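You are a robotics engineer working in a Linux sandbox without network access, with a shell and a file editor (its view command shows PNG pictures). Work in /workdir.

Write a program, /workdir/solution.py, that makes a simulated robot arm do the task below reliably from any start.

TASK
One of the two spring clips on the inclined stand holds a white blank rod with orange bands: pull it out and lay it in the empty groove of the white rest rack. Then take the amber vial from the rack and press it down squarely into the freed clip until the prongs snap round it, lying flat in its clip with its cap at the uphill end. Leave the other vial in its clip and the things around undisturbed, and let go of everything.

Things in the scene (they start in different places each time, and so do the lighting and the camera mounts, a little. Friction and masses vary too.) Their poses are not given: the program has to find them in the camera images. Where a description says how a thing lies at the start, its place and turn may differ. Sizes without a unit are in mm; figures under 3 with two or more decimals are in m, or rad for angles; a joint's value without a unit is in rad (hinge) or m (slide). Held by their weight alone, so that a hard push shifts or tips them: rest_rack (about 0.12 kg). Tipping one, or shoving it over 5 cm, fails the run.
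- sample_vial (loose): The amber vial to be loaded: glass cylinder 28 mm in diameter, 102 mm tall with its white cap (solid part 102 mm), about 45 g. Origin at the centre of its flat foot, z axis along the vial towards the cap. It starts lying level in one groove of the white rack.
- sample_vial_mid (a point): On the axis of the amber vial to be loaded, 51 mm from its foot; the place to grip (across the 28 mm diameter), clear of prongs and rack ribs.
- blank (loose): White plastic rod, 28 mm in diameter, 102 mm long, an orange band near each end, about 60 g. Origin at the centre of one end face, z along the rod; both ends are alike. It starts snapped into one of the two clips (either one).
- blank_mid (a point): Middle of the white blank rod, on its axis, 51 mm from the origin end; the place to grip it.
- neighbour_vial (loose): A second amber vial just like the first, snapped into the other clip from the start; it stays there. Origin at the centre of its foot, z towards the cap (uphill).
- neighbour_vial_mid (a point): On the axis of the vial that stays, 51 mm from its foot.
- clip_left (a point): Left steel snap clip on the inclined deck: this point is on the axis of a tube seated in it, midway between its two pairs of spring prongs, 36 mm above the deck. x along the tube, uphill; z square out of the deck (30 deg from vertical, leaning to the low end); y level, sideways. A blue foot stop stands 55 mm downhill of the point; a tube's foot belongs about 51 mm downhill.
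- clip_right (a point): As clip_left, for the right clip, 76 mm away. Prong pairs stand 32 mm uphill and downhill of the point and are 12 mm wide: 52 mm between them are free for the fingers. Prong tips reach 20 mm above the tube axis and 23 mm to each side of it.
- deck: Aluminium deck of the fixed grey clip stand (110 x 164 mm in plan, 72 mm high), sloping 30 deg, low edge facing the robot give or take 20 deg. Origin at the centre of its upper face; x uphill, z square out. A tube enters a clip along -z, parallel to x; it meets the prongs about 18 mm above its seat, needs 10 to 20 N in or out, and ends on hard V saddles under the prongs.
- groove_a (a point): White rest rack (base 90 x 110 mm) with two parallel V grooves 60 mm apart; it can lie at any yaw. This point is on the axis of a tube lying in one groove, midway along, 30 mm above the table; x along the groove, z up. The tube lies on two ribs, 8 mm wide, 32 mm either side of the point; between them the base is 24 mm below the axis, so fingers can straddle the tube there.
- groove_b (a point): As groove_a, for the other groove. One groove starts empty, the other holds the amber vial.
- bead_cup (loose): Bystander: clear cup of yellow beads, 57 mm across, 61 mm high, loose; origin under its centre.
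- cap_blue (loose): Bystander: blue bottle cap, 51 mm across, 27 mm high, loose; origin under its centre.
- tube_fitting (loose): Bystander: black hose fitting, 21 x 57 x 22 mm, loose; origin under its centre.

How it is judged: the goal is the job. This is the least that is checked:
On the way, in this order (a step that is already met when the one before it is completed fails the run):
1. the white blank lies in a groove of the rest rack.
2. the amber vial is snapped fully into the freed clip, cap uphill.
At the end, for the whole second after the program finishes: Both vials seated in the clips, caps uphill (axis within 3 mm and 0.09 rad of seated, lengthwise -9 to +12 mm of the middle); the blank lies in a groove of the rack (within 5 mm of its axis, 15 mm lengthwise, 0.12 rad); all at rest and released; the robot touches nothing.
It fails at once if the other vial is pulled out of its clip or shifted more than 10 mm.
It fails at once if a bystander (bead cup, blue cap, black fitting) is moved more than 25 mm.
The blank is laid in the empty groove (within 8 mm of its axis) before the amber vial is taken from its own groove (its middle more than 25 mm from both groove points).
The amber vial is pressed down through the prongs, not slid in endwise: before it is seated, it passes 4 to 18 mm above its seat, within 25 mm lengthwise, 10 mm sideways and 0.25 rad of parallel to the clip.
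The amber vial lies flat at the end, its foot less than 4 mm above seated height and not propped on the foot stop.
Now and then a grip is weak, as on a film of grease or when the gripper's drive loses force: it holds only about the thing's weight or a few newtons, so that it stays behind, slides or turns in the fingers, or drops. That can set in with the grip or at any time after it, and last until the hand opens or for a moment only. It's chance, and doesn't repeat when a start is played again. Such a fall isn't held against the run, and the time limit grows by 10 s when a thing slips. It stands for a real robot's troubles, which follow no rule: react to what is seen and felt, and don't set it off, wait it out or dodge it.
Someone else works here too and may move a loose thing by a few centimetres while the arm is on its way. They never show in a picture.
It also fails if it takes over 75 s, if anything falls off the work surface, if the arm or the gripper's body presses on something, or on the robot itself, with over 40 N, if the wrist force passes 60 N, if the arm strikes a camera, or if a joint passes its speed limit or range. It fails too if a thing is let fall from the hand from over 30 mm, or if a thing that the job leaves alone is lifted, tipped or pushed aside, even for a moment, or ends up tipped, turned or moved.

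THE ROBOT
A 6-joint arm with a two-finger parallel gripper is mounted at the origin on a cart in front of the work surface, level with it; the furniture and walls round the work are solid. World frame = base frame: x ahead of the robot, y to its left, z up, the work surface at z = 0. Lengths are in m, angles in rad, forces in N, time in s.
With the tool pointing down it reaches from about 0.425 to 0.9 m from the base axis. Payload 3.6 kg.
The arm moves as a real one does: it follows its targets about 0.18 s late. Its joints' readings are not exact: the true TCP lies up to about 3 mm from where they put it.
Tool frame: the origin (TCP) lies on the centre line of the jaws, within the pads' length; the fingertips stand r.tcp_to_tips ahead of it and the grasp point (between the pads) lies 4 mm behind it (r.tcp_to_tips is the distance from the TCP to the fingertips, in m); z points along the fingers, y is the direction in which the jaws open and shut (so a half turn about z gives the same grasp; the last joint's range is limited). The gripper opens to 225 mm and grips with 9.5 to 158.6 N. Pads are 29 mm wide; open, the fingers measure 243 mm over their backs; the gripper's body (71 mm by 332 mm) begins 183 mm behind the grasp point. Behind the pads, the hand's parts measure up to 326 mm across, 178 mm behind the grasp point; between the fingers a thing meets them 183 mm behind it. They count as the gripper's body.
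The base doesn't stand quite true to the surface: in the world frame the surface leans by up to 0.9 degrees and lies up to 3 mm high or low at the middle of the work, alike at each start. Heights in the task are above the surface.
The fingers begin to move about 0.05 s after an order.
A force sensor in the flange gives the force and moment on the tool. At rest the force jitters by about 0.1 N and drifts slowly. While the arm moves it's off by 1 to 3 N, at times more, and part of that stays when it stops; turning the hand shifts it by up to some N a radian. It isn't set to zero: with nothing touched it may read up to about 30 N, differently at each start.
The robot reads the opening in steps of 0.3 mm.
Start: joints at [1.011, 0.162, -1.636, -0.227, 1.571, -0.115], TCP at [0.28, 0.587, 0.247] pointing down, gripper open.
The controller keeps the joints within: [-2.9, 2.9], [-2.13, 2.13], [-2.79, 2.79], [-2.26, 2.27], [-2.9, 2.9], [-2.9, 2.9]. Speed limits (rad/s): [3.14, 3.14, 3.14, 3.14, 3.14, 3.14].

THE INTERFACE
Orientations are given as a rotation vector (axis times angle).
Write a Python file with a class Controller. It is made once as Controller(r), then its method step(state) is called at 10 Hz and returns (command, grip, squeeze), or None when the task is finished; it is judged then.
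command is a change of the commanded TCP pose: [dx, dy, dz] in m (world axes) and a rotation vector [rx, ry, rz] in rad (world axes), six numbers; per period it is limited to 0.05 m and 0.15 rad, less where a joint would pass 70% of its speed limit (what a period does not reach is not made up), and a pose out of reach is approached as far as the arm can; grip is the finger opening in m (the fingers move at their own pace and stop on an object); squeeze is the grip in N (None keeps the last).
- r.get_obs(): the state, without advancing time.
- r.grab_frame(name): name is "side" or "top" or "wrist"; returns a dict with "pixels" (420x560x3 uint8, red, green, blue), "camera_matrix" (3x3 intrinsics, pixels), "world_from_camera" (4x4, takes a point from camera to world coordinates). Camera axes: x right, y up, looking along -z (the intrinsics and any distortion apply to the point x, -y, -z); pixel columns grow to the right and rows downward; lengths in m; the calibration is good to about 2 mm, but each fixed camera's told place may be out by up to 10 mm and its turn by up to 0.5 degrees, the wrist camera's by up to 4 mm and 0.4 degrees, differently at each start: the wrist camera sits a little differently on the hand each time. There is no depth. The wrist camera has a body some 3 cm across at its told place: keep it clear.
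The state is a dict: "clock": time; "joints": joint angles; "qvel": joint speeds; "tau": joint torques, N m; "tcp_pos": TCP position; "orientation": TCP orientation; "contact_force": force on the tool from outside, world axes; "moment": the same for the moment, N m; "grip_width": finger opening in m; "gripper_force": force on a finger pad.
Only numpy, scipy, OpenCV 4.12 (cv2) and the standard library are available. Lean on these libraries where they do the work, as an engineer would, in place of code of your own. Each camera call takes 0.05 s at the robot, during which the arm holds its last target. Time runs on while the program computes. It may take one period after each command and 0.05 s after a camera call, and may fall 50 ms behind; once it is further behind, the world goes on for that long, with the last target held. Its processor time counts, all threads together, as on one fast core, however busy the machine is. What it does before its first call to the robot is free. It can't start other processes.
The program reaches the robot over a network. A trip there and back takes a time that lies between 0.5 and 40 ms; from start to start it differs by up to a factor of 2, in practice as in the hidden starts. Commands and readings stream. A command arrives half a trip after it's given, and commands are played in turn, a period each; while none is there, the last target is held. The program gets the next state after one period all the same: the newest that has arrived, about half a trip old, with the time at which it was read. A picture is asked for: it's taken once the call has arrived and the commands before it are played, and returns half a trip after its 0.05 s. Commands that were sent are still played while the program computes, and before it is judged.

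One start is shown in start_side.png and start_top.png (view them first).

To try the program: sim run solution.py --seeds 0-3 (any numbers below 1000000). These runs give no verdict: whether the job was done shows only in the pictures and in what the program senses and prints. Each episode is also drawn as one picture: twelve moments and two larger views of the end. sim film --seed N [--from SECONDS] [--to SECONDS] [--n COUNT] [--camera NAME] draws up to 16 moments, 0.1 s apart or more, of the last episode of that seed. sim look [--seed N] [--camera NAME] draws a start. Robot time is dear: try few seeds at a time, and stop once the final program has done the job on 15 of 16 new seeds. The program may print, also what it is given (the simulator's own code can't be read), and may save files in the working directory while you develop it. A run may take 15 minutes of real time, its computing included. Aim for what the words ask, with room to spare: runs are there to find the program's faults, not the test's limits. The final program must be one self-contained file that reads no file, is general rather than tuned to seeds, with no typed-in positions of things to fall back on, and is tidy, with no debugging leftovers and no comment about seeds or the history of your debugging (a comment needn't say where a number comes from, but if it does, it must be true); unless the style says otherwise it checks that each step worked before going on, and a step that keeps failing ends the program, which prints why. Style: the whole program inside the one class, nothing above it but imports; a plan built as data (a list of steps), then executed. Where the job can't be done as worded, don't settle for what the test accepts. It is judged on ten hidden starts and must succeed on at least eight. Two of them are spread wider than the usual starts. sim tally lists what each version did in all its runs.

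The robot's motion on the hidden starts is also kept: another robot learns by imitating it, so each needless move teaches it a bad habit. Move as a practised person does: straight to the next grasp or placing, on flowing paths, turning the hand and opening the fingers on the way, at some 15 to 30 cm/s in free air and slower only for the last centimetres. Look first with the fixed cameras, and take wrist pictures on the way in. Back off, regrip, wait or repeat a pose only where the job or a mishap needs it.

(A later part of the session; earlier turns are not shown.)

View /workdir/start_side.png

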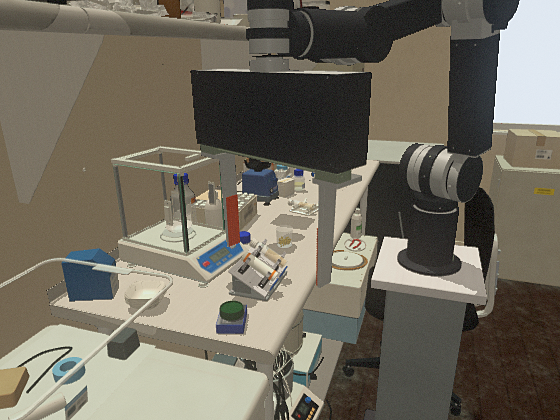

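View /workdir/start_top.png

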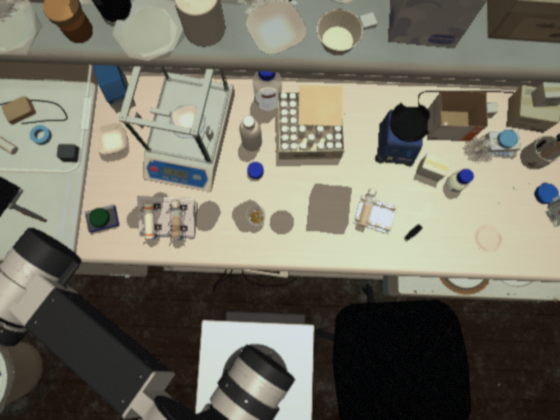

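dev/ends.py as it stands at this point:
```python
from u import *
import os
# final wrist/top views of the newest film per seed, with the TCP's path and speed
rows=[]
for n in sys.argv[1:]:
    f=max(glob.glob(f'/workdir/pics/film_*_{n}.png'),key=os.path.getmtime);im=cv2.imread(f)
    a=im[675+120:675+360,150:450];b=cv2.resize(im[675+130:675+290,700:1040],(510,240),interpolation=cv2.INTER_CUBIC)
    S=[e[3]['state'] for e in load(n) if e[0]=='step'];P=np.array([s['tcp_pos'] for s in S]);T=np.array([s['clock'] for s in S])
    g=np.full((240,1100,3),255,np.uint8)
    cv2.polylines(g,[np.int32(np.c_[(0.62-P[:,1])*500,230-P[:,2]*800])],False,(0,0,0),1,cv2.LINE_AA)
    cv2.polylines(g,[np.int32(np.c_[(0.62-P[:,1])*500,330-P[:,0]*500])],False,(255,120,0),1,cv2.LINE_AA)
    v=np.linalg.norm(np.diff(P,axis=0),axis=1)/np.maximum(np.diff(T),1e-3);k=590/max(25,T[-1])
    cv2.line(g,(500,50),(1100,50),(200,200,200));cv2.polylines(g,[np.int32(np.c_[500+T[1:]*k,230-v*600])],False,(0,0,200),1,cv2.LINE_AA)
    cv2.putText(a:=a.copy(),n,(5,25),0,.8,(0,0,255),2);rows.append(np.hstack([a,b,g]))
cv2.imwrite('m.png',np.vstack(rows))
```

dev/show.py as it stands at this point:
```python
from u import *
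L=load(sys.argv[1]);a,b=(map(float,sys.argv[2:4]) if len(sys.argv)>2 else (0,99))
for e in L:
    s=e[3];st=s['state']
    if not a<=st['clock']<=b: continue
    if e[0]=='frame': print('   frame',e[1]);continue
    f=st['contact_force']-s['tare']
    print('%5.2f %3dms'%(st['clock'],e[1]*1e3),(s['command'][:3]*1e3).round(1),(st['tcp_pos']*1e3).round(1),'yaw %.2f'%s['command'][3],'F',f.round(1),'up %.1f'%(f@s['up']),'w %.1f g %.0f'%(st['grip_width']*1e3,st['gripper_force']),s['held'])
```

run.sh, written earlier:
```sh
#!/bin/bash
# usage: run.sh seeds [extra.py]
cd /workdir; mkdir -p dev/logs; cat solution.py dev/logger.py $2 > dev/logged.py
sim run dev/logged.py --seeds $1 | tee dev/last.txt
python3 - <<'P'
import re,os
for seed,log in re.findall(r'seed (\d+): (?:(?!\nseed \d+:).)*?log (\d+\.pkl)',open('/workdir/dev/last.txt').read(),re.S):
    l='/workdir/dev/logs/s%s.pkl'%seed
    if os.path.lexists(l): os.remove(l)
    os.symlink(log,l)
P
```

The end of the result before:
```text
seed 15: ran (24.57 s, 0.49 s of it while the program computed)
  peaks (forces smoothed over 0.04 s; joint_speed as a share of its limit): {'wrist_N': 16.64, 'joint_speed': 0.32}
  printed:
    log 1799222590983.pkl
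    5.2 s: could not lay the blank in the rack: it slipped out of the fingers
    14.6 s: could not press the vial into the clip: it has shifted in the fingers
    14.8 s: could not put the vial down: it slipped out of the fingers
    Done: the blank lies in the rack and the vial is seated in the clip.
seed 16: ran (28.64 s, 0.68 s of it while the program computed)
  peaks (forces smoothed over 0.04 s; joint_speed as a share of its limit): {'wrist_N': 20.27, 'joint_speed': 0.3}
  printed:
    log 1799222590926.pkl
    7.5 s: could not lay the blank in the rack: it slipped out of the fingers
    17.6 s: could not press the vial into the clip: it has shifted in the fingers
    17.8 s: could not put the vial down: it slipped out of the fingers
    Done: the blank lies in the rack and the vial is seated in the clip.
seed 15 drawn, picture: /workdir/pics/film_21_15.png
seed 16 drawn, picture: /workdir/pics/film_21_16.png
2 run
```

```bash
cd /workdir/dev; python3 ends.py 15 16; python3 show.py 15 4 15.5 | cut -c1-150
```

View /workdir/dev/m.png

```text
 4.11  16ms [410.7 239.6  64.3] [412.4 238.8  62.2] yaw -0.28 F [ 0.1 -0.1  0.3] up 0.2 w 29.1 g 0 blank
 4.21   0ms [408.7 240.2  68.1] [412.2 239.   62.1] yaw -0.28 F [ 0.7 -0.5 -1.1] up -1.4 w 30.7 g 0 blank
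 4.31   0ms [406.3 240.9  72.4] [411.7 238.7  62.4] yaw -0.28 F [ 1.6 -0.6 -1. ] up -1.7 w 31.0 g 0 blank
 4.41   0ms [403.9 241.6  76.7] [408.8 237.7  63.5] yaw -0.28 F [ 5.1  2.1 -1.6] up -3.5 w 31.0 g 2 blank
 4.51   0ms [401.8 242.3  80.5] [405.7 238.3  66.8] yaw -0.28 F [ 2.4  2.  -3.8] up -4.1 w 31.0 g 2 blank
 4.61   0ms [399.5 243.   84.7] [403.8 239.8  71.6] yaw -0.28 F [ 0.6 -0.6 -1.3] up -1.5 w 31.0 g 0 blank
 4.71   0ms [395.1 244.3  92.6] [402.1 241.6  76.6] yaw -0.28 F [ 1.5 -0.1 -1.7] up -2.2 w 31.0 g 0 blank
 4.81   0ms [388.2 246.5 105.2] [400.1 243.1  81.4] yaw -0.28 F [ 1.7 -0.3 -2.3] up -2.8 w 31.0 g 0 blank
 4.91   0ms [380.1 249.  119.9] [396.9 244.3  87.7] yaw -0.28 F [ 3.2 -1.3 -3. ] up -4.3 w 31.0 g 0 blank
 5.01   0ms [373.1 251.2 132.6] [391.7 246.   97. ] yaw -0.28 F [ 2.4 -0.7 -1.5] up -2.6 w 31.0 g 0 blank
 5.11   9ms [369.4 251.1 139.9] [385.1 248.3 109.3] yaw -0.29 F [ 0.5 -1.5 -0.9] up -1.3 w 28.8 g 0 blank
 5.21   0ms [369.4 251.1 139.9] [378.3 250.6 122.1] yaw -0.29 F [ 0.4 -0.  -0.4] up -0.6 w 17.5 g 0 None
 5.31   0ms [369.4 251.1 139.9] [373.  251.7 132.2] yaw -0.29 F [ 0.6 -1.2  0.9] up 0.4 w 11.9 g 0 None
 5.41   0ms [369.4 251.1 139.9] [370.3 251.9 137.3] yaw -0.29 F [ 1.3 -1.1 -0.2] up -1.0 w 23.3 g 0 None
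   frame wrist
 5.51   5ms [369.4 251.1 139.9] [369.5 251.6 139.1] yaw -0.29 F [ 1.2 -0.9 -1. ] up -1.6 w 36.6 g 0 None
   frame wrist
 5.67 117ms [369.4 251.1 139.9] [369.3 251.3 139.8] yaw -0.29 F [ 0.9 -0.4 -1.5] up -1.8 w 45.7 g 0 None
 5.83 145ms [372.9 250.3 133.1] [369.4 251.3 140.1] yaw -0.29 F [ 0.7 -0.4 -1.4] up -1.6 w 46.0 g 0 None
 5.93   0ms [379.9 248.8 119.4] [369.4 251.3 140.2] yaw -0.28 F [ 1.3 -0.9 -1.4] up -1.9 w 48.2 g 0 None
 6.03   2ms [384.6 247.7 110.6] [372.8 253.3 140.5] yaw -0.28 F [0.2 1.  2.5] up 2.2 w 51.5 g 0 None
 6.13   0ms [388.5 246.6 103.4] [378.8 254.  134.1] yaw -0.28 F [-0.1 -0.1 -0.4] up -0.3 w 52.1 g 0 None
 6.23   0ms [395.4 244.6  91.1] [383.7 252.6 124.4] yaw -0.28 F [ 1.1 -0.8 -0.3] up -0.9 w 52.1 g 0 None
   frame wrist
 6.33   8ms [402.2 242.6  78.7] [388.6 251.1 115.6] yaw -0.28 F [-0.2  0.3 -0.2] up -0.1 w 52.1 g 0 None
 6.50  26ms [406.1 241.4  71.5] [397.1 248.1 101.2] yaw -0.28 F [ 0.  -0.4 -0.5] up -0.5 w 52.1 g 0 None
 6.60   0ms [407.5 240.9  68.6] [402.2 246.9  92.6] yaw -0.28 F [ 0.3 -0.  -0.1] up -0.2 w 52.1 g 0 None
 6.70   0ms [408.9 240.5  66.1] [406.7 245.5  84.1] yaw -0.28 F [ 1.4 -0.8 -0.4] up -1.2 w 52.1 g 0 None
 6.80   0ms [410.3 240.1  63.5] [409.6 244.5  78.3] yaw -0.28 F [ 0.  -0.1 -1.5] up -1.4 w 52.1 g 0 None
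 6.90   0ms [410.8 240.   62.6] [411.  243.8  73.8] yaw -0.28 F [0.2 0.1 0.6] up 0.5 w 52.1 g 0 None
 7.00   0ms [410.8 240.   62.6] [411.4 242.5  69.3] yaw -0.28 F [-0.2 -0.2 -0.2] up -0.1 w 52.1 g 0 None
 7.10   0ms [410.8 240.   62.6] [411.4 241.4  66.1] yaw -0.28 F [ 0.9 -0.  -0.6] up -1.0 w 52.1 g 0 None
 7.20   0ms [410.8 240.   62.6] [411.4 240.7  64.4] yaw -0.28 F [ 0.5 -0.3 -0.6] up -0.8 w 49.9 g 0 None
 7.30   0ms [410.8 240.   62.6] [411.3 240.4  63.7] yaw -0.28 F [-0.2 -0.1 -0.2] up -0.1 w 38.5 g 0 None
   frame wrist
 7.40  41ms [410.5 240.1  63.2] [411.  239.3  63.1] yaw -0.28 F [ -8.4 -10.3  10.8] up 11.9 w 27.4 g 50 blank
 7.57  11ms [409.2 240.3  65.3] [410.9 239.2  63.1] yaw -0.28 F [-8.4 -8.7 10. ] up 11.5 w 27.4 g 50 blank
 7.67   0ms [407.1 240.7  69.1] [410.9 239.2  63. ] yaw -0.28 F [-8.4 -8.5 10. ] up 11.5 w 27.4 g 50 blank
 7.77   0ms [404.7 241.4  73.4] [410.5 239.1  63.3] yaw -0.28 F [ 4.5 -0.6 -6.4] up -7.8 w 27.4 g 50 blank
 7.87   0ms [402.3 242.2  77.7] [407.8 238.6  64.5] yaw -0.28 F [10.2  4.2 -9.3] up -12.3 w 27.4 g 50 blank
 7.97   0ms [400.3 242.9  81.5] [404.7 238.9  67.3] yaw -0.28 F [10.5  8.3 -7.5] up -10.4 w 27.4 g 50 blank
 8.07   3ms [398.  243.6  85.7] [402.  239.8  71.1] yaw -0.28 F [ 4.   9.6 -1.9] up -2.2 w 27.4 g 50 blank
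 8.17   0ms [393.6 244.9  93.5] [399.6 240.8  75. ] yaw -0.28 F [2.1 8.1 1.4] up 1.4 w 27.4 g 50 blank
 8.27   0ms [386.6 246.9 106.1] [396.8 241.3  78.7] yaw -0.28 F [ 0.9  1.  -1. ] up -1.2 w 27.4 g 50 blank
 8.37   0ms [378.5 249.3 120.7] [392.6 242.1  83.7] yaw -0.28 F [ 0.2 -0.3 -3. ] up -2.7 w 27.4 g 50 blank
 8.47  18ms [372.  249.9 133.3] [387.6 243.7  92.9] yaw -0.28 F [ 1.9 -1.3 -2.1] up -2.9 w 27.4 g 50 blank
 8.57   1ms [369.8 245.1 140.5] [381.3 245.8 105. ] yaw -0.29 F [ 0.  -0.6 -2.6] up -2.4 w 27.4 g 50 blank
 8.67   0ms [372.7 232.4 142.4] [375.  247.2 117.7] yaw -0.30 F [-0.8  2.2 -1.2] up -0.3 w 27.4 g 50 blank
 8.77   0ms [378.9 212.4 142.3] [371.  244.8 128. ] yaw -0.33 F [-1.2  1.7  0.5] up 1.2 w 27.4 g 50 blank
 8.87   0ms [386.5 187.8 142. ] [370.6 237.7 134.5] yaw -0.36 F [-2.6  1.6 -1.7] up 0.0 w 27.4 g 50 blank
 8.97   0ms [394.6 161.8 141.7] [377.3 225.5 141. ] yaw -0.39 F [-0.6  3.4  1.4] up 2.0 w 27.4 g 50 blank
 9.07   0ms [402.6 135.7 141.1] [383.7 205.4 142.2] yaw -0.43 F [ 0.1  0.3 -1.2] up -1.0 w 27.4 g 50 blank
 9.17   1ms [410.7 109.7 140.4] [391.1 181.6 142.1] yaw -0.46 F [ 1.   0.2 -2.1] up -2.3 w 27.4 g 50 blank
 9.27   0ms [418.7  83.7 139.5] [399.  156.3 141.7] yaw -0.49 F [ 0.2  0.6 -2.2] up -1.9 w 27.4 g 50 blank
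 9.37   0ms [426.7  57.7 138.4] [405.8 130.3 139.8] yaw -0.53 F [ 0.8  0.7 -0.1] up -0.4 w 27.4 g 50 blank
 9.47   0ms [434.8  31.7 136.9] [410.2 104.3 135.3] yaw -0.56 F [-0.4 -0.5 -5.2] up -4.4 w 27.4 g 50 blank
 9.57   0ms [442.8   5.7 135.2] [418.7  78.8 136.1] yaw -0.59 F [-1.4 -1.9 -1.6] up -1.0 w 27.4 g 50 blank
 9.67   0ms [450.9 -20.3 133.3] [427.   53.1 135.6] yaw -0.63 F [-1.7 -0.8 -3.1] up -2.0 w 27.4 g 50 blank
 9.77   2ms [458.9 -46.3 131. ] [435.1  27.4 134.3] yaw -0.66 F [ 0.  -2.3 -3. ] up -2.9 w 27.4 g 50 blank
 9.87   0ms [467.  -72.3 128.6] [443.2   1.6 132.8] yaw -0.69 F [ 1.   1.  -0.8] up -1.0 w 27.4 g 50 blank
 9.97   0ms [475.  -98.4 125.8] [451.3 -24.2 130.9] yaw -0.73 F [ 1.7  0.3 -1.3] up -1.8 w 27.4 g 50 blank
10.07   0ms [ 483.  -124.4  122.9] [459.4 -50.  128.8] yaw -0.76 F [ 3.   0.  -1.5] up -2.7 w 27.4 g 50 blank
10.17   0ms [ 491.1 -150.4  119.8] [467.5 -75.9 126.4] yaw -0.79 F [-0.4 -4.7 -2.6] up -2.7 w 27.4 g 50 blank
   frame wrist
10.27   4ms [ 499.1 -176.4  116.5] [ 475.6 -101.9  123.8] yaw -0.83 F [-1.8 -2.  -0.9] up -0.2 w 27.4 g 50 blank
10.43  24ms [ 504.2 -197.6  113.3] [ 486.3 -137.6  119.7] yaw -0.86 F [ 0.1 -0.3 -2.2] up -2.0 w 27.4 g 50 blank
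10.53   1ms [ 502.7 -207.3  110.5] [ 492.5 -157.3  117.3] yaw -0.90 F [-0.7 -0.5 -1.2] up -0.7 w 27.4 g 50 blank
10.62   0ms [ 499.  -210.   108.7] [ 498.2 -178.1  114.5] yaw -0.92 F [-0.3 -3.4 -3.3] up -3.2 w 27.4 g 50 blank
10.72   0ms [ 498.6 -212.2  105.4] [ 501.5 -192.5  111.9] yaw -0.93 F [ 1.6 -3.2 -2.1] up -2.0 w 27.4 g 50 blank
10.82   0ms [ 500.2 -212.8   96.2] [ 500.5 -201.1  109.3] yaw -0.93 F [ 0.3 -2.3 -2.1] up -1.9 w 27.4 g 50 blank
10.93   0ms [ 502.2 -211.4   80.7] [ 499.4 -206.6  106.8] yaw -0.93 F [ 0.2 -2.1 -1.5] up -1.3 w 27.4 g 50 blank
   frame wrist
11.03   6ms [ 504.6 -209.7   62.6] [ 498.5 -208.5  100.6] yaw -0.93 F [-3.9  3.  -5.6] up -5.3 w 27.4 g 50 blank
11.18  27ms [ 506.4 -207.4   47.1] [ 503.7 -213.7   88.3] yaw -0.93 F [ 1.  -1.   2.4] up 2.3 w 27.4 g 50 blank
11.28   0ms [ 507.5 -204.7   37.1] [ 504.7 -213.8   75.8] yaw -0.93 F [ 1.2 -1.1  1.3] up 1.2 w 27.4 g 50 blank
11.38   0ms [ 508.1 -203.3   31.7] [ 506.1 -212.4   61.1] yaw -0.92 F [ 1.9 -2.9 -1.4] up -1.4 w 27.4 g 50 blank
11.48   1ms [ 508.5 -203.    28.7] [ 507.2 -210.1   48.3] yaw -0.92 F [ 0.7 -1.8 -1.3] up -1.2 w 27.4 g 50 blank
11.58   0ms [ 508.6 -202.9   27.7] [ 507.9 -208.    39.4] yaw -0.92 F [ 1.5 -1.5  0.5] up 0.5 w 27.7 g 10 blank
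11.68   0ms [ 508.6 -202.9   27.7] [ 508.4 -205.9   33.6] yaw -0.92 F [ 1.2 -1.8 -0.3] up -0.2 w 27.7 g 10 blank
11.78   0ms [ 508.6 -202.9   27.7] [ 508.6 -204.5   30.5] yaw -0.92 F [ 1.5 -1.5 -0.4] up -0.4 w 27.7 g 9 None
11.88   0ms [ 508.3 -203.1   30. ] [ 508.7 -203.7   29.2] yaw -0.92 F [ 0.6 -2.   0.5] up 0.6 w 29.9 g 0 None
11.98   0ms [ 507.2 -203.9   38.3] [ 508.8 -203.4   28.8] yaw -0.92 F [ 0.4 -1.4  0.9] up 0.9 w 41.3 g 0 None
12.08   0ms [ 505.4 -205.2   52.7] [ 508.8 -203.3   28.8] yaw -0.92 F [ 0.9 -1.6  0.8] up 0.8 w 45.4 g 0 None
   frame wrist
12.18   4ms [ 503.5 -206.5   67.1] [ 505.5 -200.7   30. ] yaw -0.92 F [ 0.8 -1.8 -2.7] up -2.6 w 46.0 g 0 None
12.35  81ms [ 508.6 -203.1   75.2] [ 504.7 -200.6   45.5] yaw -0.92 F [ 0.6 -0.5 -0.2] up -0.2 w 46.0 g 0 None
12.45   0ms [ 527.  -190.8   76.9] [ 504.6 -202.1   56.4] yaw -0.92 F [-0.5 -0.8  0.7] up 0.8 w 46.0 g 0 None
12.55   0ms [ 545.6 -178.2   76.3] [ 506.6 -202.9   66.3] yaw -0.92 F [-2.  -4.6  1.6] up 2.3 w 46.0 g 0 None
12.65   0ms [ 552.1 -173.9   74.2] [ 516.1 -199.    73.9] yaw -0.92 F [-2.9 -2.7  0.7] up 1.4 w 46.0 g 0 None
12.75   0ms [ 553.  -173.2   67.2] [ 533.  -189.5   78.8] yaw -0.92 F [3.5 0.2 3.1] up 2.6 w 46.0 g 0 None
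   frame wrist
12.85   7ms [ 554.5 -172.1   55.1] [ 543.1 -179.6   77. ] yaw -0.92 F [ 3.2 -0.1  1.3] up 0.9 w 46.0 g 0 None
13.02  31ms [ 556.5 -171.    43. ] [ 550.7 -173.8   69.6] yaw -0.93 F [-2.  -0.5 -0.7] up -0.4 w 46.0 g 0 None
13.12   0ms [ 558.3 -170.3   35. ] [ 556.6 -175.1   65.2] yaw -0.93 F [-1.3 -2.3  2.3] up 2.7 w 46.0 g 0 None
13.22   0ms [ 559.3 -169.9   30.1] [ 558.6 -174.2   55. ] yaw -0.94 F [-1.4 -0.9 -0.1] up 0.2 w 46.0 g 0 None
13.32   0ms [ 559.7 -169.6   27.1] [ 559.8 -172.9   45. ] yaw -0.94 F [-0.8 -1.9 -1.1] up -0.8 w 46.0 g 0 None
13.42   0ms [ 559.8 -169.6   26.1] [ 560.2 -171.5   37. ] yaw -0.94 F [-1.2 -1.1 -1.9] up -1.7 w 46.0 g 0 None
13.52   0ms [ 559.8 -169.6   26.1] [ 560.3 -170.5   31.7] yaw -0.94 F [-1.6 -1.  -2.5] up -2.2 w 46.0 g 0 None
13.62   0ms [ 559.8 -169.6   26.1] [ 560.3 -169.9   28.8] yaw -0.94 F [-1.7 -1.4 -1.7] up -1.3 w 46.0 g 0 None
13.72   0ms [ 559.8 -169.6   26.1] [ 560.2 -169.6   27.5] yaw -0.94 F [-1.4 -1.  -1.6] up -1.3 w 43.8 g 0 None
13.82   0ms [ 559.8 -169.6   26.1] [ 560.2 -169.5   27.1] yaw -0.94 F [-1.2 -0.7 -0.2] up 0.0 w 32.4 g 1 None
   frame wrist
13.92  19ms [ 559.7 -169.6   27.1] [ 560.1 -169.4   26.9] yaw -0.94 F [-1.9 -1.  -1.6] up -1.2 w 27.4 g 50 vial
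14.08  14ms [ 559.3 -169.9   30.1] [ 560.  -169.4   26.8] yaw -0.94 F [-1.8 -1.5 -1.2] up -0.8 w 29.1 g 0 vial
14.18   0ms [ 558.6 -170.4   35.5] [ 560.  -169.4   26.8] yaw -0.94 F [-1.4 -1.4 -1.3] up -1.0 w 30.7 g 0 vial
14.28   0ms [ 557.3 -171.3   45.5] [ 559.7 -169.2   26.7] yaw -0.94 F [ 1.1 -2.5 -1.1] up -1.0 w 31.0 g 0 vial
14.38   0ms [ 555.3 -172.8   61.1] [ 556.3 -167.    27.9] yaw -0.94 F [-1.8 -0.3 -3.9] up -3.6 w 31.0 g 0 vial
   frame wrist
14.48   8ms [ 553.  -174.5   79.1] [ 555.3 -166.3   35.6] yaw -0.94 F [-2.2 -0.7 -3.7] up -3.3 w 31.0 g 0 vial
14.64  19ms [ 550.1 -173.3   85.2] [ 555.5 -168.5   54.2] yaw -0.93 F [-0.9 -1.5 -3.1] up -2.8 w 31.0 g 0 vial
14.74   0ms [ 546.3 -169.5   82.8] [ 553.9 -169.8   66.3] yaw -0.93 F [-0.3 -2.2 -1. ] up -0.8 w 28.8 g 0 vial
14.84   0ms [ 546.3 -169.5   82.8] [ 552.  -171.    76.9] yaw -0.93 F [-2.9  1.  -2.4] up -2.1 w 17.5 g 0 None
14.94   0ms [ 546.3 -169.5   82.8] [ 552.1 -171.8   84.3] yaw -0.93 F [-0.3 -2.9  1.2] up 1.5 w 11.9 g 0 None
15.04   0ms [ 546.3 -169.5   82.8] [ 547.9 -169.8   83.9] yaw -0.93 F [-2.2 -1.4 -2.2] up -1.8 w 23.3 g 0 None
   frame wrist
15.14   6ms [ 546.3 -169.5   82.8] [ 546.9 -169.3   83.6] yaw -0.93 F [-1.3 -1.3 -1.6] up -1.3 w 36.6 g 0 None
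   frame wrist
15.31  92ms [ 546.3 -169.5   82.8] [ 546.5 -169.2   83.4] yaw -0.93 F [-1.2 -1.2 -1.3] up -1.0 w 45.7 g 0 None
15.47 109ms [ 548.  -170.7   81.2] [ 546.4 -169.2   83.3] yaw -0.93 F [-0.9 -1.2 -1.3] up -1.1 w 46.0 g 0 None
```

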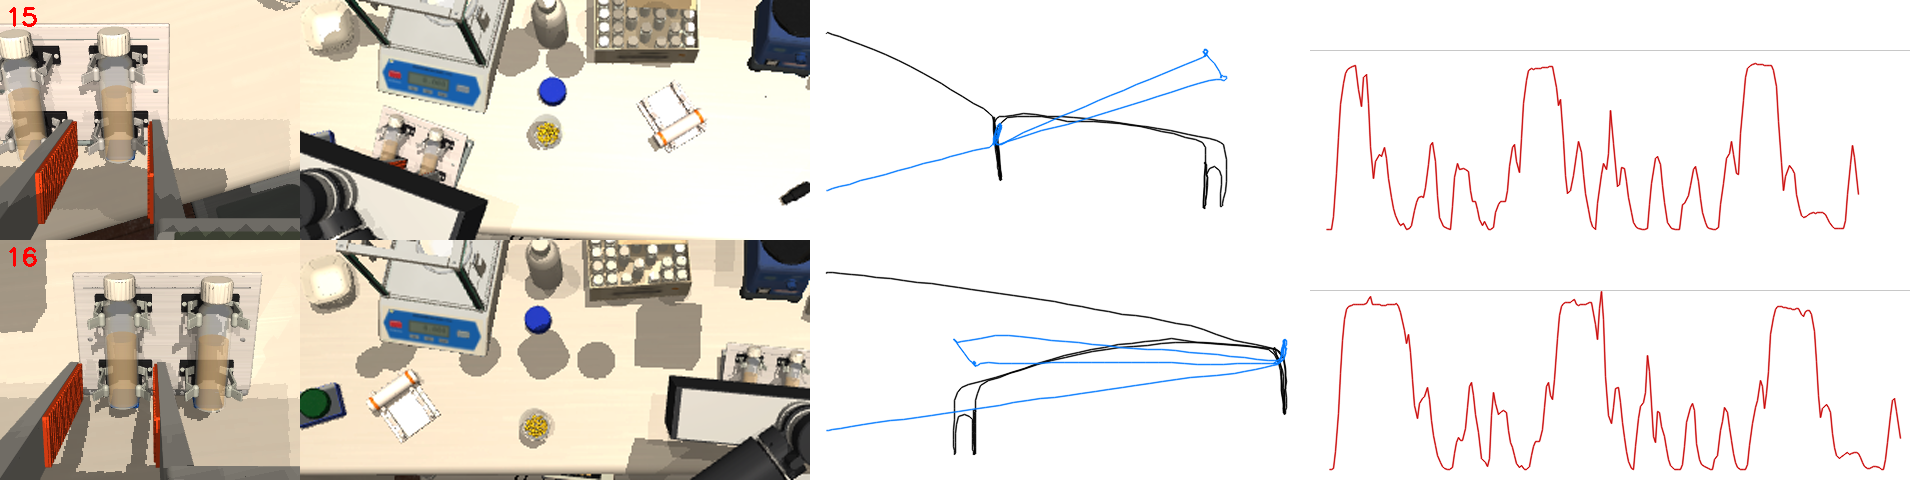

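```bash
cd /workdir; dev/run.sh 17-18 dev/x3.py
```

```text
seed 17: ran (21.86 s, 1.03 s of it while the program computed)
  peaks (forces smoothed over 0.04 s; joint_speed as a share of its limit): {'wrist_N': 14.54, 'joint_speed': 0.43}
  printed:
    log 1799222749606.pkl
    7.2 s: could not lay the blank in the rack: it slipped out of the fingers
    18.4 s: could not press the vial into the clip: it slipped out of the fingers
    19.3 s: could not grasp the vial: the hand cannot reach there
    19.7 s: could not grasp the vial: the hand cannot reach there
    20.1 s: could not grasp the vial: the hand cannot reach there
    20.6 s: could not grasp the vial: the hand cannot reach there
    Giving up: failed 4 times to grasp the vial.
seed 18: stopped at 73.13 s: the program stopped with an error, or used up its computing time (73.13 s, 0.95 s of it while the program computed)
  peaks (forces smoothed over 0.04 s; joint_speed as a share of its limit): {'wrist_N': 15.23, 'joint_speed': 0.45}
  printed:
    Traceback (most recent call last):
      File "/workdir/dev/logged.py", line 1038, in step
        out=_L.step(s,st)
      File "/workdir/dev/logged.py", line 1031, in step
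        t=_tm.process_time(); out=super().step(st); s._w(('step',_tm.process_time()-t,out,s._snap())); return out
                                  ~~~~~~~~~~~~^^^^
      File "/workdir/dev/logged.py", line 141, in step
        next(self.script)
        ~~~~^^^^^^^^^^^^^
      File "/workdir/dev/logged.py", line 125, in execute
        yield from step.action(step.tube) if step.tube else step.action()
      File "/workdir/dev/logged.py", line 269, in find
        view = yield from self.picture()
               ^^^^^^^^^^^^^^^^^^^^^^^^^
      File "/workdir/dev/logged.py", line 797, in picture
        frame = self.r.grab_frame("wrist")
      File "/workdir/dev/logged.py", line 1022, in grab_frame
        f=s.r.grab_frame(n); s.o._w(('frame',n,f,s.o._snap())); return f
                             ~~~~~~^^^^^^^^^^^^^^^^^^^^^^^^^^^
      File "/workdir/dev/logged.py", line 1027, in _w
        def _w(s,x): _pk.dump(x,s._f); s._f.flush()
                     ~~~~~~~~^^^^^^^^
    OSError: [Errno 27] File too large
    log 1799222749740.pkl
    9.0 s: could not lay the blank in the rack: it slipped out of the fingers
    20.7 s: could not press the vial into the clip: it slipped out of the fingers
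    26.1 s: could not find the vial: it is nowhere to be seen at rest
    35.7 s: could not grasp the vial: the hand cannot reach there
    41.3 s: could not find the vial: it is nowhere to be seen at rest
    51.6 s: could not grasp the vial: the hand cannot reach there
    57.6 s: could not find the vial: it is nowhere to be seen at rest
    66.9 s: could not grasp the vial: the hand cannot reach there
seed 17 drawn, picture: /workdir/pics/film_23_17.png
seed 18 drawn, picture: /workdir/pics/film_23_18.png
2 run
```

View /workdir/pics/film_23_17.png

View /workdir/pics/film_23_18.png

```bash
cd /workdir/dev; python3 fr.py 17; cp m.png m17.png;  python3 fr.py 18 | head -40
```

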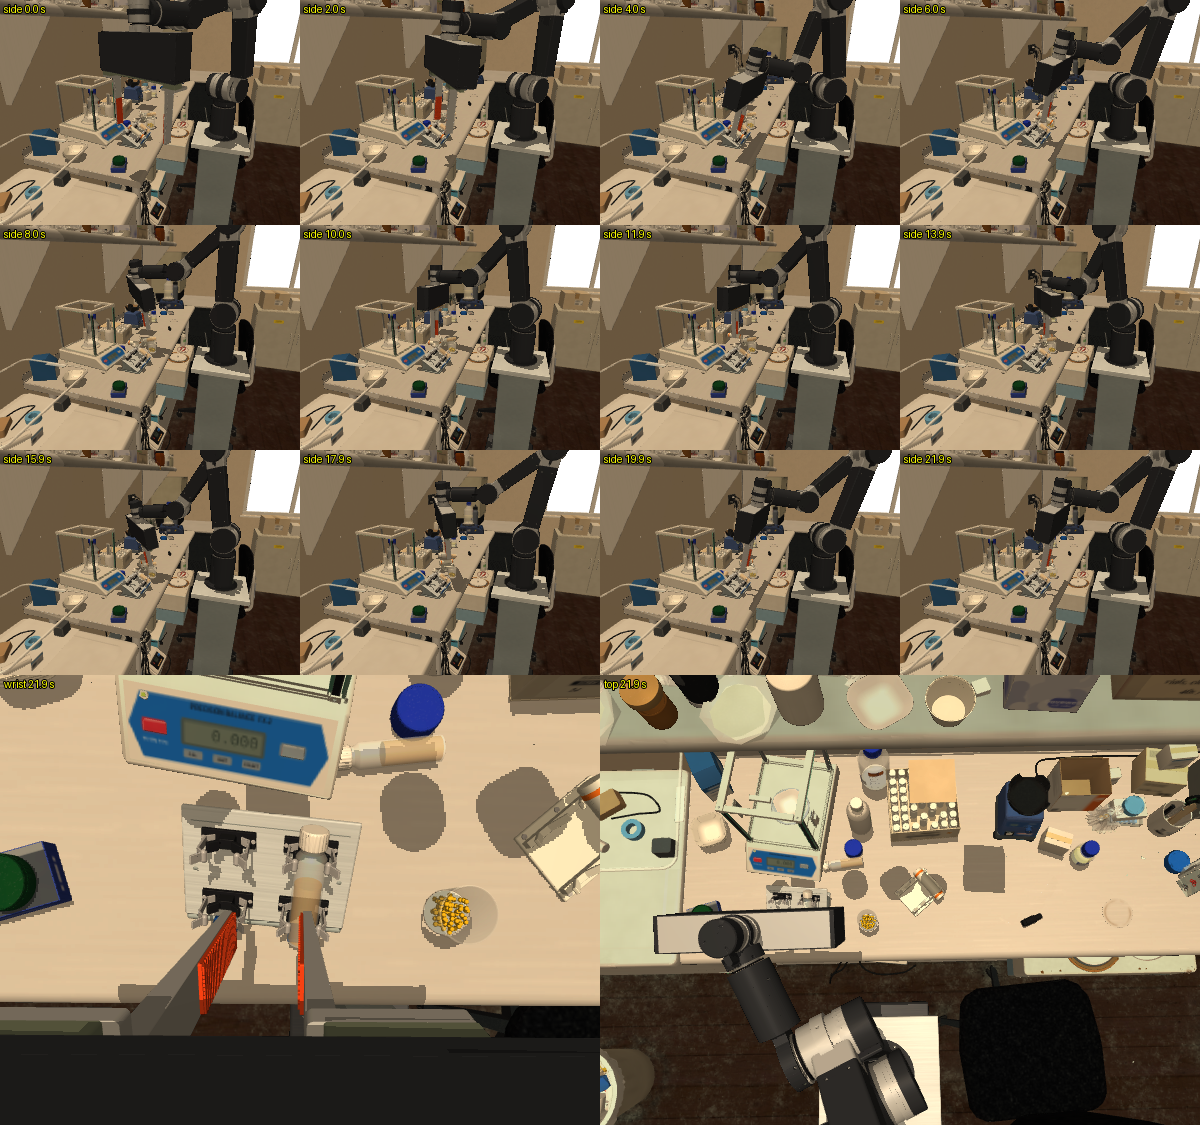

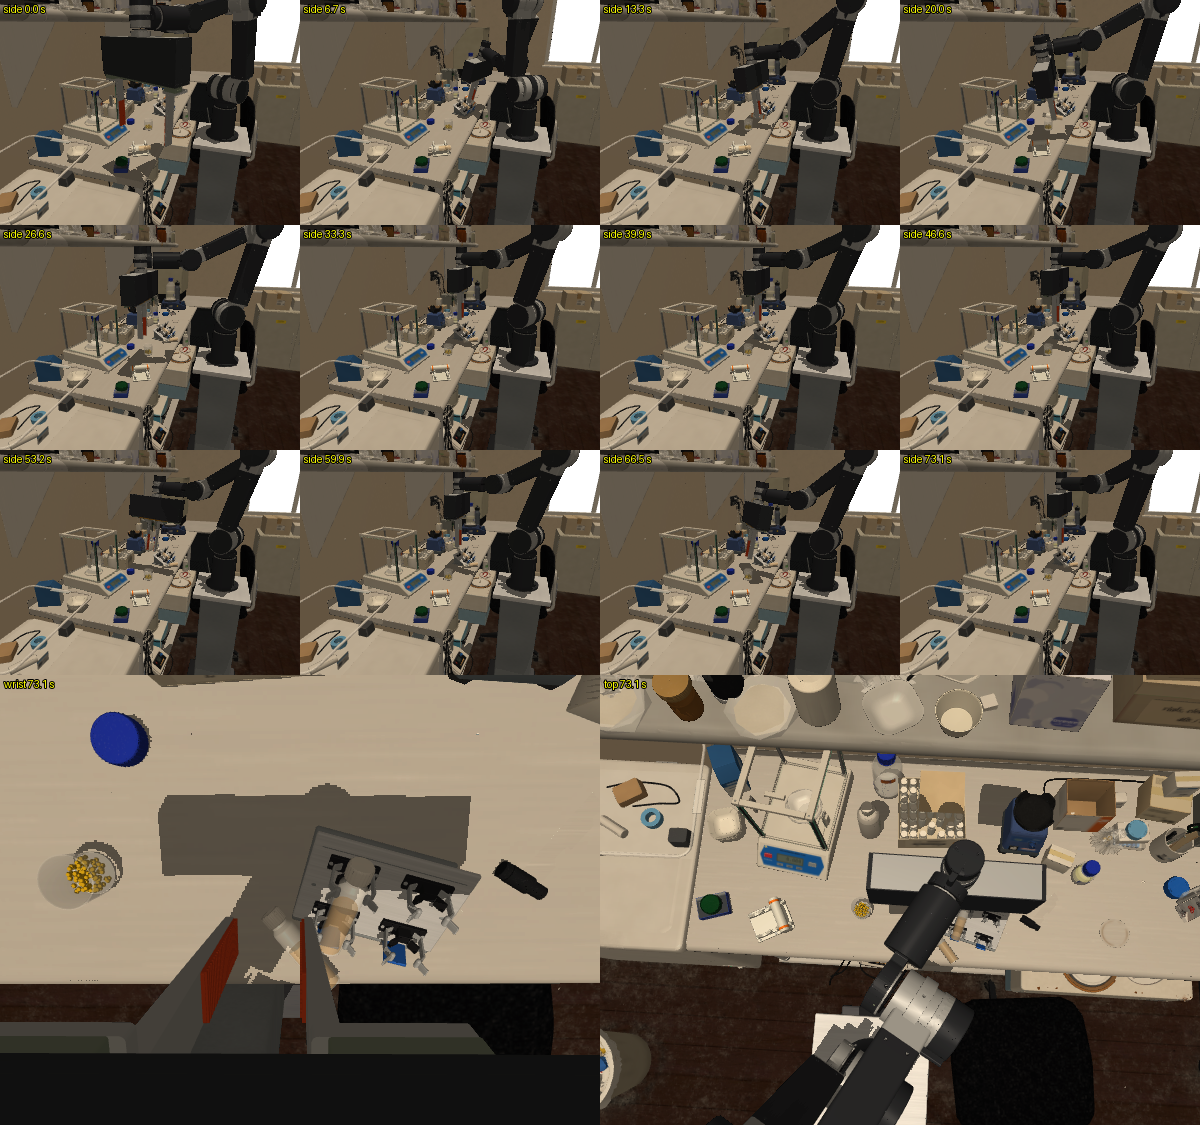

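```text
2.33 clip [ 0.4293  0.257   0.0697 -0.0681] rack [ 0.4926 -0.1212  0.0296  0.6581] vial [ 0.4737 -0.094   0.0293  0.6981] blank [ 0.4293  0.257   0.0697 -0.0681]
3.20 clip [ 0.4281  0.2562  0.0689 -0.0736] rack [ 0.4915 -0.1219  0.0296  0.6581] vial [ 0.4726 -0.0947  0.0293  0.6981] blank [ 0.4281  0.2562  0.0689 -0.0736]
4.36 clip [ 0.4282  0.2566  0.0689 -0.0736] rack [ 0.4915 -0.1219  0.0296  0.6581] vial [ 0.4726 -0.0947  0.0293  0.6981] blank [ 0.4281  0.2562  0.0689 -0.0736]
6.92 clip [ 0.4282  0.2566  0.0689 -0.0736] rack [ 0.4891 -0.1209  0.0293  0.7106] vial [ 0.4718 -0.0962  0.0293  0.7106] blank [ 0.4281  0.2562  0.0689 -0.0736]
7.79 clip [ 0.4282  0.2566  0.0689 -0.0736] rack [ 0.4891 -0.1209  0.0293  0.7106] vial [ 0.4718 -0.0962  0.0293  0.7106] blank [ 0.4281  0.2562  0.0689 -0.0736]
7.96 clip [ 0.4282  0.2566  0.0689 -0.0736] rack [ 0.4891 -0.1209  0.0293  0.7106] vial [ 0.4718 -0.0962  0.0293  0.7106] blank [ 0.4281  0.2562  0.0689 -0.0736]
8.19 clip [ 0.4282  0.2566  0.0689 -0.0736] rack [ 0.4879 -0.1213  0.0293  0.6981] vial [ 0.4709 -0.0964  0.0293  0.6981] blank [ 0.5509 -0.0444  0.0128  6.2336]
8.96 clip [ 0.4282  0.2566  0.0689 -0.0736] rack [ 0.4879 -0.1213  0.0293  0.6981] vial [ 0.4709 -0.0964  0.0293  0.6981] blank [ 0.5509 -0.0444  0.0128  6.2336]
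9.72 clip [ 0.4282  0.2566  0.0689 -0.0736] rack [ 0.4879 -0.1213  0.0293  0.6981] vial [ 0.4709 -0.0964  0.0293  0.6981] blank [ 0.5514 -0.0447  0.0128  6.2367]
10.98 clip [ 0.4282  0.2566  0.0689 -0.0736] rack [ 0.4879 -0.1213  0.0293  0.6981] vial [ 0.4709 -0.0964  0.0293  0.6981] blank [ 0.5514 -0.0447  0.0128  6.2367]
12.25 clip [ 0.4282  0.2566  0.0689 -0.0736] rack [ 0.4879 -0.1213  0.0293  0.6981] vial [ 0.4709 -0.0964  0.0293  0.6981] blank [ 0.5514 -0.0447  0.0128  6.2367]
13.02 clip [ 0.4282  0.2566  0.0689 -0.0736] rack [ 0.4864 -0.1226  0.0293  0.6981] vial [ 0.4694 -0.0977  0.0293  0.6981] blank [ 0.5514 -0.0447  0.0128  6.2367]
14.28 clip [ 0.4282  0.2566  0.0689 -0.0736] rack [ 0.4856 -0.1223  0.0302  0.6981] vial [ 0.4686 -0.0974  0.0302  0.6981] blank [ 0.5063 -0.1445  0.0293  0.6981]
15.14 clip [ 0.4282  0.2566  0.0689 -0.0736] rack [ 0.4865 -0.1221  0.0302  0.7106] vial [ 0.4692 -0.0974  0.0302  0.7106] blank [ 0.5063 -0.1445  0.0293  0.6981]
16.31 clip [ 0.4282  0.2566  0.0689 -0.0736] rack [ 0.4865 -0.1221  0.0302  0.7106] vial [ 0.4692 -0.0974  0.0302  0.7106] blank [ 0.5063 -0.1445  0.0293  0.6981]
16.87 clip [ 0.4282  0.2566  0.0689 -0.0736] rack [ 0.4865 -0.1221  0.0302  0.7106] vial [ 0.4692 -0.0974  0.0302  0.7106] blank [ 0.5063 -0.1445  0.0293  0.6981]
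18.73 clip [ 0.4282  0.2566  0.0689 -0.0736] rack [ 0.4865 -0.1221  0.0302  0.7106] vial [ 0.4692 -0.0974  0.0302  0.7106] blank [ 0.5063 -0.1445  0.0293  0.6981]
18.90 clip [ 0.4282  0.2566  0.0689 -0.0736] rack [ 0.4865 -0.1221  0.0302  0.7106] vial [ 0.4692 -0.0974  0.0302  0.7106] blank [ 0.5063 -0.1445  0.0293  0.6981]
19.11 clip [ 0.4282  0.2566  0.0689 -0.0736] rack [ 0.4865 -0.1221  0.0302  0.7106] vial [0.5727 0.0896 0.0111 1.7066] blank [ 0.5063 -0.1445  0.0293  0.6981]
19.37 clip [ 0.4282  0.2566  0.0689 -0.0736] rack [ 0.4865 -0.1221  0.0302  0.7106] vial [0.5727 0.0896 0.0111 1.7066] blank [ 0.5063 -0.1445  0.0293  0.6981]
19.53 clip [ 0.4282  0.2566  0.0689 -0.0736] rack [ 0.4865 -0.1221  0.0302  0.7106] vial [0.5728 0.0893 0.0111 1.7154] blank [ 0.5063 -0.1445  0.0293  0.6981]
19.80 clip [ 0.4282  0.2566  0.0689 -0.0736] rack [ 0.4865 -0.1221  0.0302  0.7106] vial [0.5728 0.0893 0.0111 1.7154] blank [ 0.5063 -0.1445  0.0293  0.6981]
19.96 clip [ 0.4282  0.2566  0.0689 -0.0736] rack [ 0.4865 -0.1221  0.0302  0.7106] vial [0.5733 0.0894 0.0111 1.7041] blank [ 0.5063 -0.1445  0.0293  0.6981]
20.23 clip [ 0.4282  0.2566  0.0689 -0.0736] rack [ 0.4865 -0.1221  0.0302  0.7106] vial [0.5733 0.0894 0.0111 1.7041] blank [ 0.5063 -0.1445  0.0293  0.6981]
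20.39 clip [ 0.4282  0.2566  0.0689 -0.0736] rack [ 0.4865 -0.1221  0.0302  0.7106] vial [0.5725 0.0898 0.0111 1.7116] blank [ 0.5063 -0.1445  0.0293  0.6981]
3.98 clip [ 0.3929 -0.2977  0.0741 -0.2575] rack [0.4008 0.3042 0.0243 0.4711] vial [0.3898 0.3323 0.0239 0.4711] blank [ 0.3929 -0.2977  0.0741 -0.2575]
4.83 clip [ 0.3921 -0.2961  0.0734 -0.2692] rack [0.4    0.3058 0.0243 0.4711] vial [0.389  0.3339 0.0239 0.4711] blank [ 0.3921 -0.2961  0.0734 -0.2692]
6.00 clip [ 0.3921 -0.2962  0.0734 -0.2692] rack [0.4    0.3058 0.0243 0.4711] vial [0.389  0.3339 0.0239 0.4711] blank [ 0.3921 -0.2961  0.0734 -0.2692]
9.27 clip [ 0.3921 -0.2962  0.0734 -0.2692] rack [0.4    0.3058 0.0243 0.4711] vial [0.389  0.3339 0.0239 0.4711] blank [ 0.3921 -0.2961  0.0734 -0.2692]
9.43 clip [ 0.3921 -0.2962  0.0734 -0.2692] rack [0.3968 0.3076 0.0239 0.4992] vial [0.3851 0.3354 0.0239 0.4992] blank [0.3908 0.009  0.0121 6.1611]
10.32 clip [ 0.3921 -0.2962  0.0734 -0.2692] rack [0.3968 0.3076 0.0239 0.4992] vial [0.3851 0.3354 0.0239 0.4992] blank [0.3897 0.0069 0.0121 6.1674]
11.07 clip [ 0.3921 -0.2962  0.0734 -0.2692] rack [0.3968 0.3076 0.0239 0.4992] vial [0.3851 0.3354 0.0239 0.4992] blank [0.3893 0.0078 0.0121 6.1736]
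12.33 clip [ 0.3921 -0.2962  0.0734 -0.2692] rack [0.3968 0.3076 0.0239 0.4992] vial [0.3851 0.3354 0.0239 0.4992] blank [0.3893 0.0078 0.0121 6.1736]
14.10 clip [ 0.3921 -0.2962  0.0734 -0.2692] rack [0.3959 0.3088 0.0239 0.4917] vial [0.3843 0.3367 0.0239 0.4917] blank [0.3893 0.0078 0.0121 6.1736]
14.87 clip [ 0.3921 -0.2962  0.0734 -0.2692] rack [0.3982 0.3075 0.0239 0.4873] vial [0.3868 0.3354 0.0239 0.4873] blank [0.3893 0.0078 0.0121 6.1736]
16.13 clip [ 0.3921 -0.2962  0.0734 -0.2692] rack [0.3978 0.3075 0.0251 0.4873] vial [0.3864 0.3354 0.0251 0.4873] blank [0.4134 0.282  0.0239 0.4873]
16.99 clip [ 0.3921 -0.2962  0.0734 -0.2692] rack [0.3985 0.3083 0.0251 0.478 ] vial [0.3873 0.3363 0.0251 0.478 ] blank [0.4134 0.282  0.0239 0.4873]
18.05 clip [ 0.3921 -0.2962  0.0734 -0.2692] rack [0.3985 0.3083 0.0251 0.478 ] vial [0.3873 0.3363 0.0251 0.478 ] blank [0.4134 0.282  0.0239 0.4873]
18.61 clip [ 0.3921 -0.2962  0.0734 -0.2692] rack [0.3985 0.3083 0.0251 0.478 ] vial [0.3873 0.3363 0.0251 0.478 ] blank [0.4134 0.282  0.0239 0.4873]
20.98 clip [ 0.3921 -0.2962  0.0734 -0.2692] rack [0.3985 0.3083 0.0251 0.478 ] vial [0.3873 0.3363 0.0251 0.478 ] blank [0.4134 0.282  0.0239 0.4873]
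21.98 clip [ 0.3921 -0.2962  0.0734 -0.2692] rack [0.3985 0.3083 0.0251 0.478 ] vial [0.3873 0.3363 0.0251 0.478 ] blank [0.4134 0.282  0.0239 0.4873]
22.14 clip [ 0.3921 -0.2962  0.0734 -0.2692] rack [0.3985 0.3083 0.0251 0.478 ] vial [0.3873 0.3363 0.0251 0.478 ] blank [0.4134 0.282  0.0239 0.4873]
22.30 clip [ 0.3921 -0.2962  0.0734 -0.2692] rack [0.3985 0.3083 0.0251 0.478 ] vial [0.3873 0.3363 0.0251 0.478 ] blank [0.4134 0.282  0.0239 0.4873]
22.46 clip [ 0.3921 -0.2962  0.0734 -0.2692] rack [0.3985 0.3083 0.0251 0.478 ] vial [0.3873 0.3363 0.0251 0.478 ] blank [0.4134 0.282  0.0239 0.4873]
22.62 clip [ 0.3921 -0.2962  0.0734 -0.2692] rack [0.3985 0.3083 0.0251 0.478 ] vial [0.3873 0.3363 0.0251 0.478 ] blank [0.4134 0.282  0.0239 0.4873]
22.79 clip [ 0.3921 -0.2962  0.0734 -0.2692] rack [0.3985 0.3083 0.0251 0.478 ] vial [0.3873 0.3363 0.0251 0.478 ] blank [0.4134 0.282  0.0239 0.4873]
23.36 clip [ 0.3921 -0.2962  0.0734 -0.2692] rack [0.3985 0.3083 0.0251 0.478 ] vial [0.3873 0.3363 0.0251 0.478 ] blank [0.4134 0.282  0.0239 0.4873]
23.88 clip [ 0.3921 -0.2962  0.0734 -0.2692] rack [0.3985 0.3083 0.0251 0.478 ] vial [0.3873 0.3363 0.0251 0.478 ] blank [0.4134 0.282  0.0239 0.4873]
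25.64 clip [ 0.3921 -0.2962  0.0734 -0.2692] rack [0.3985 0.3083 0.0251 0.478 ] vial [0.3873 0.3363 0.0251 0.478 ] blank [0.4134 0.282  0.0239 0.4873]
25.81 clip [ 0.3921 -0.2962  0.0734 -0.2692] rack [0.3985 0.3083 0.0251 0.478 ] vial [0.3873 0.3363 0.0251 0.478 ] blank [0.4134 0.282  0.0239 0.4873]
25.98 clip [ 0.3921 -0.2962  0.0734 -0.2692] rack [0.3985 0.3083 0.0251 0.478 ] vial [0.3873 0.3363 0.0251 0.478 ] blank [0.4134 0.282  0.0239 0.4873]
26.24 clip [ 0.3921 -0.2962  0.0734 -0.2692] rack [0.3985 0.3083 0.0251 0.478 ] vial [0.3873 0.3363 0.0251 0.478 ] blank [0.4134 0.282  0.0239 0.4873]
28.07 clip [ 0.3921 -0.2962  0.0734 -0.2692] rack [0.3985 0.3083 0.0251 0.478 ] vial [0.3873 0.3363 0.0251 0.478 ] blank [0.4134 0.282  0.0239 0.4873]
29.82 clip [ 0.3921 -0.2962  0.0734 -0.2692] rack [0.3985 0.3083 0.0251 0.478 ] vial [0.3873 0.3363 0.0251 0.478 ] blank [0.4134 0.282  0.0239 0.4873]
31.65 clip [ 0.3921 -0.2962  0.0734 -0.2692] rack [0.3985 0.3083 0.0251 0.478 ] vial [0.3873 0.3363 0.0251 0.478 ] blank [0.4134 0.282  0.0239 0.4873]
32.22 clip [ 0.3921 -0.2962  0.0734 -0.2692] rack [0.3985 0.3083 0.0251 0.478 ] vial [0.3873 0.3363 0.0251 0.478 ] blank [0.4134 0.282  0.0239 0.4873]
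32.38 clip [ 0.3921 -0.2962  0.0734 -0.2692] rack [0.3985 0.3083 0.0251 0.478 ] vial [0.3873 0.3363 0.0251 0.478 ] blank [0.4134 0.282  0.0239 0.4873]
32.54 clip [ 0.3921 -0.2962  0.0734 -0.2692] rack [0.3985 0.3083 0.0251 0.478 ] vial [0.3873 0.3363 0.0251 0.478 ] blank [0.4134 0.282  0.0239 0.4873]
32.70 clip [ 0.3921 -0.2962  0.0734 -0.2692] rack [0.3985 0.3083 0.0251 0.478 ] vial [0.3873 0.3363 0.0251 0.478 ] blank [0.4134 0.282  0.0239 0.4873]
32.86 clip [ 0.3921 -0.2962  0.0734 -0.2692] rack [0.3985 0.3083 0.0251 0.478 ] vial [0.3873 0.3363 0.0251 0.478 ] blank [0.4134 0.282  0.0239 0.4873]
33.02 clip [ 0.3921 -0.2962  0.0734 -0.2692] rack [0.3985 0.3083 0.0251 0.478 ] vial [0.3873 0.3363 0.0251 0.478 ] blank [0.4134 0.282  0.0239 0.4873]
33.19 clip [ 0.3921 -0.2962  0.0734 -0.2692] rack [0.3985 0.3083 0.0251 0.478 ] vial [0.3873 0.3363 0.0251 0.478 ] blank [0.4134 0.282  0.0239 0.4873]
33.36 clip [ 0.3921 -0.2962  0.0734 -0.2692] rack [0.3985 0.3083 0.0251 0.478 ] vial [0.4371 0.0399 0.0117 3.6562] blank [0.4134 0.282  0.0239 0.4873]
35.52 clip [ 0.3921 -0.2962  0.0734 -0.2692] rack [0.3985 0.3083 0.0251 0.478 ] vial [0.4321 0.0489 0.0117 3.0337] blank [0.4134 0.282  0.0239 0.4873]
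35.77 clip [ 0.3921 -0.2962  0.0734 -0.2692] rack [0.3985 0.3083 0.0251 0.478 ] vial [0.4321 0.0489 0.0117 3.0337] blank [0.4134 0.282  0.0239 0.4873]
Exception ignored on flushing sys.stdout:
BrokenPipeError: [Errno 32] Broken pipe
```

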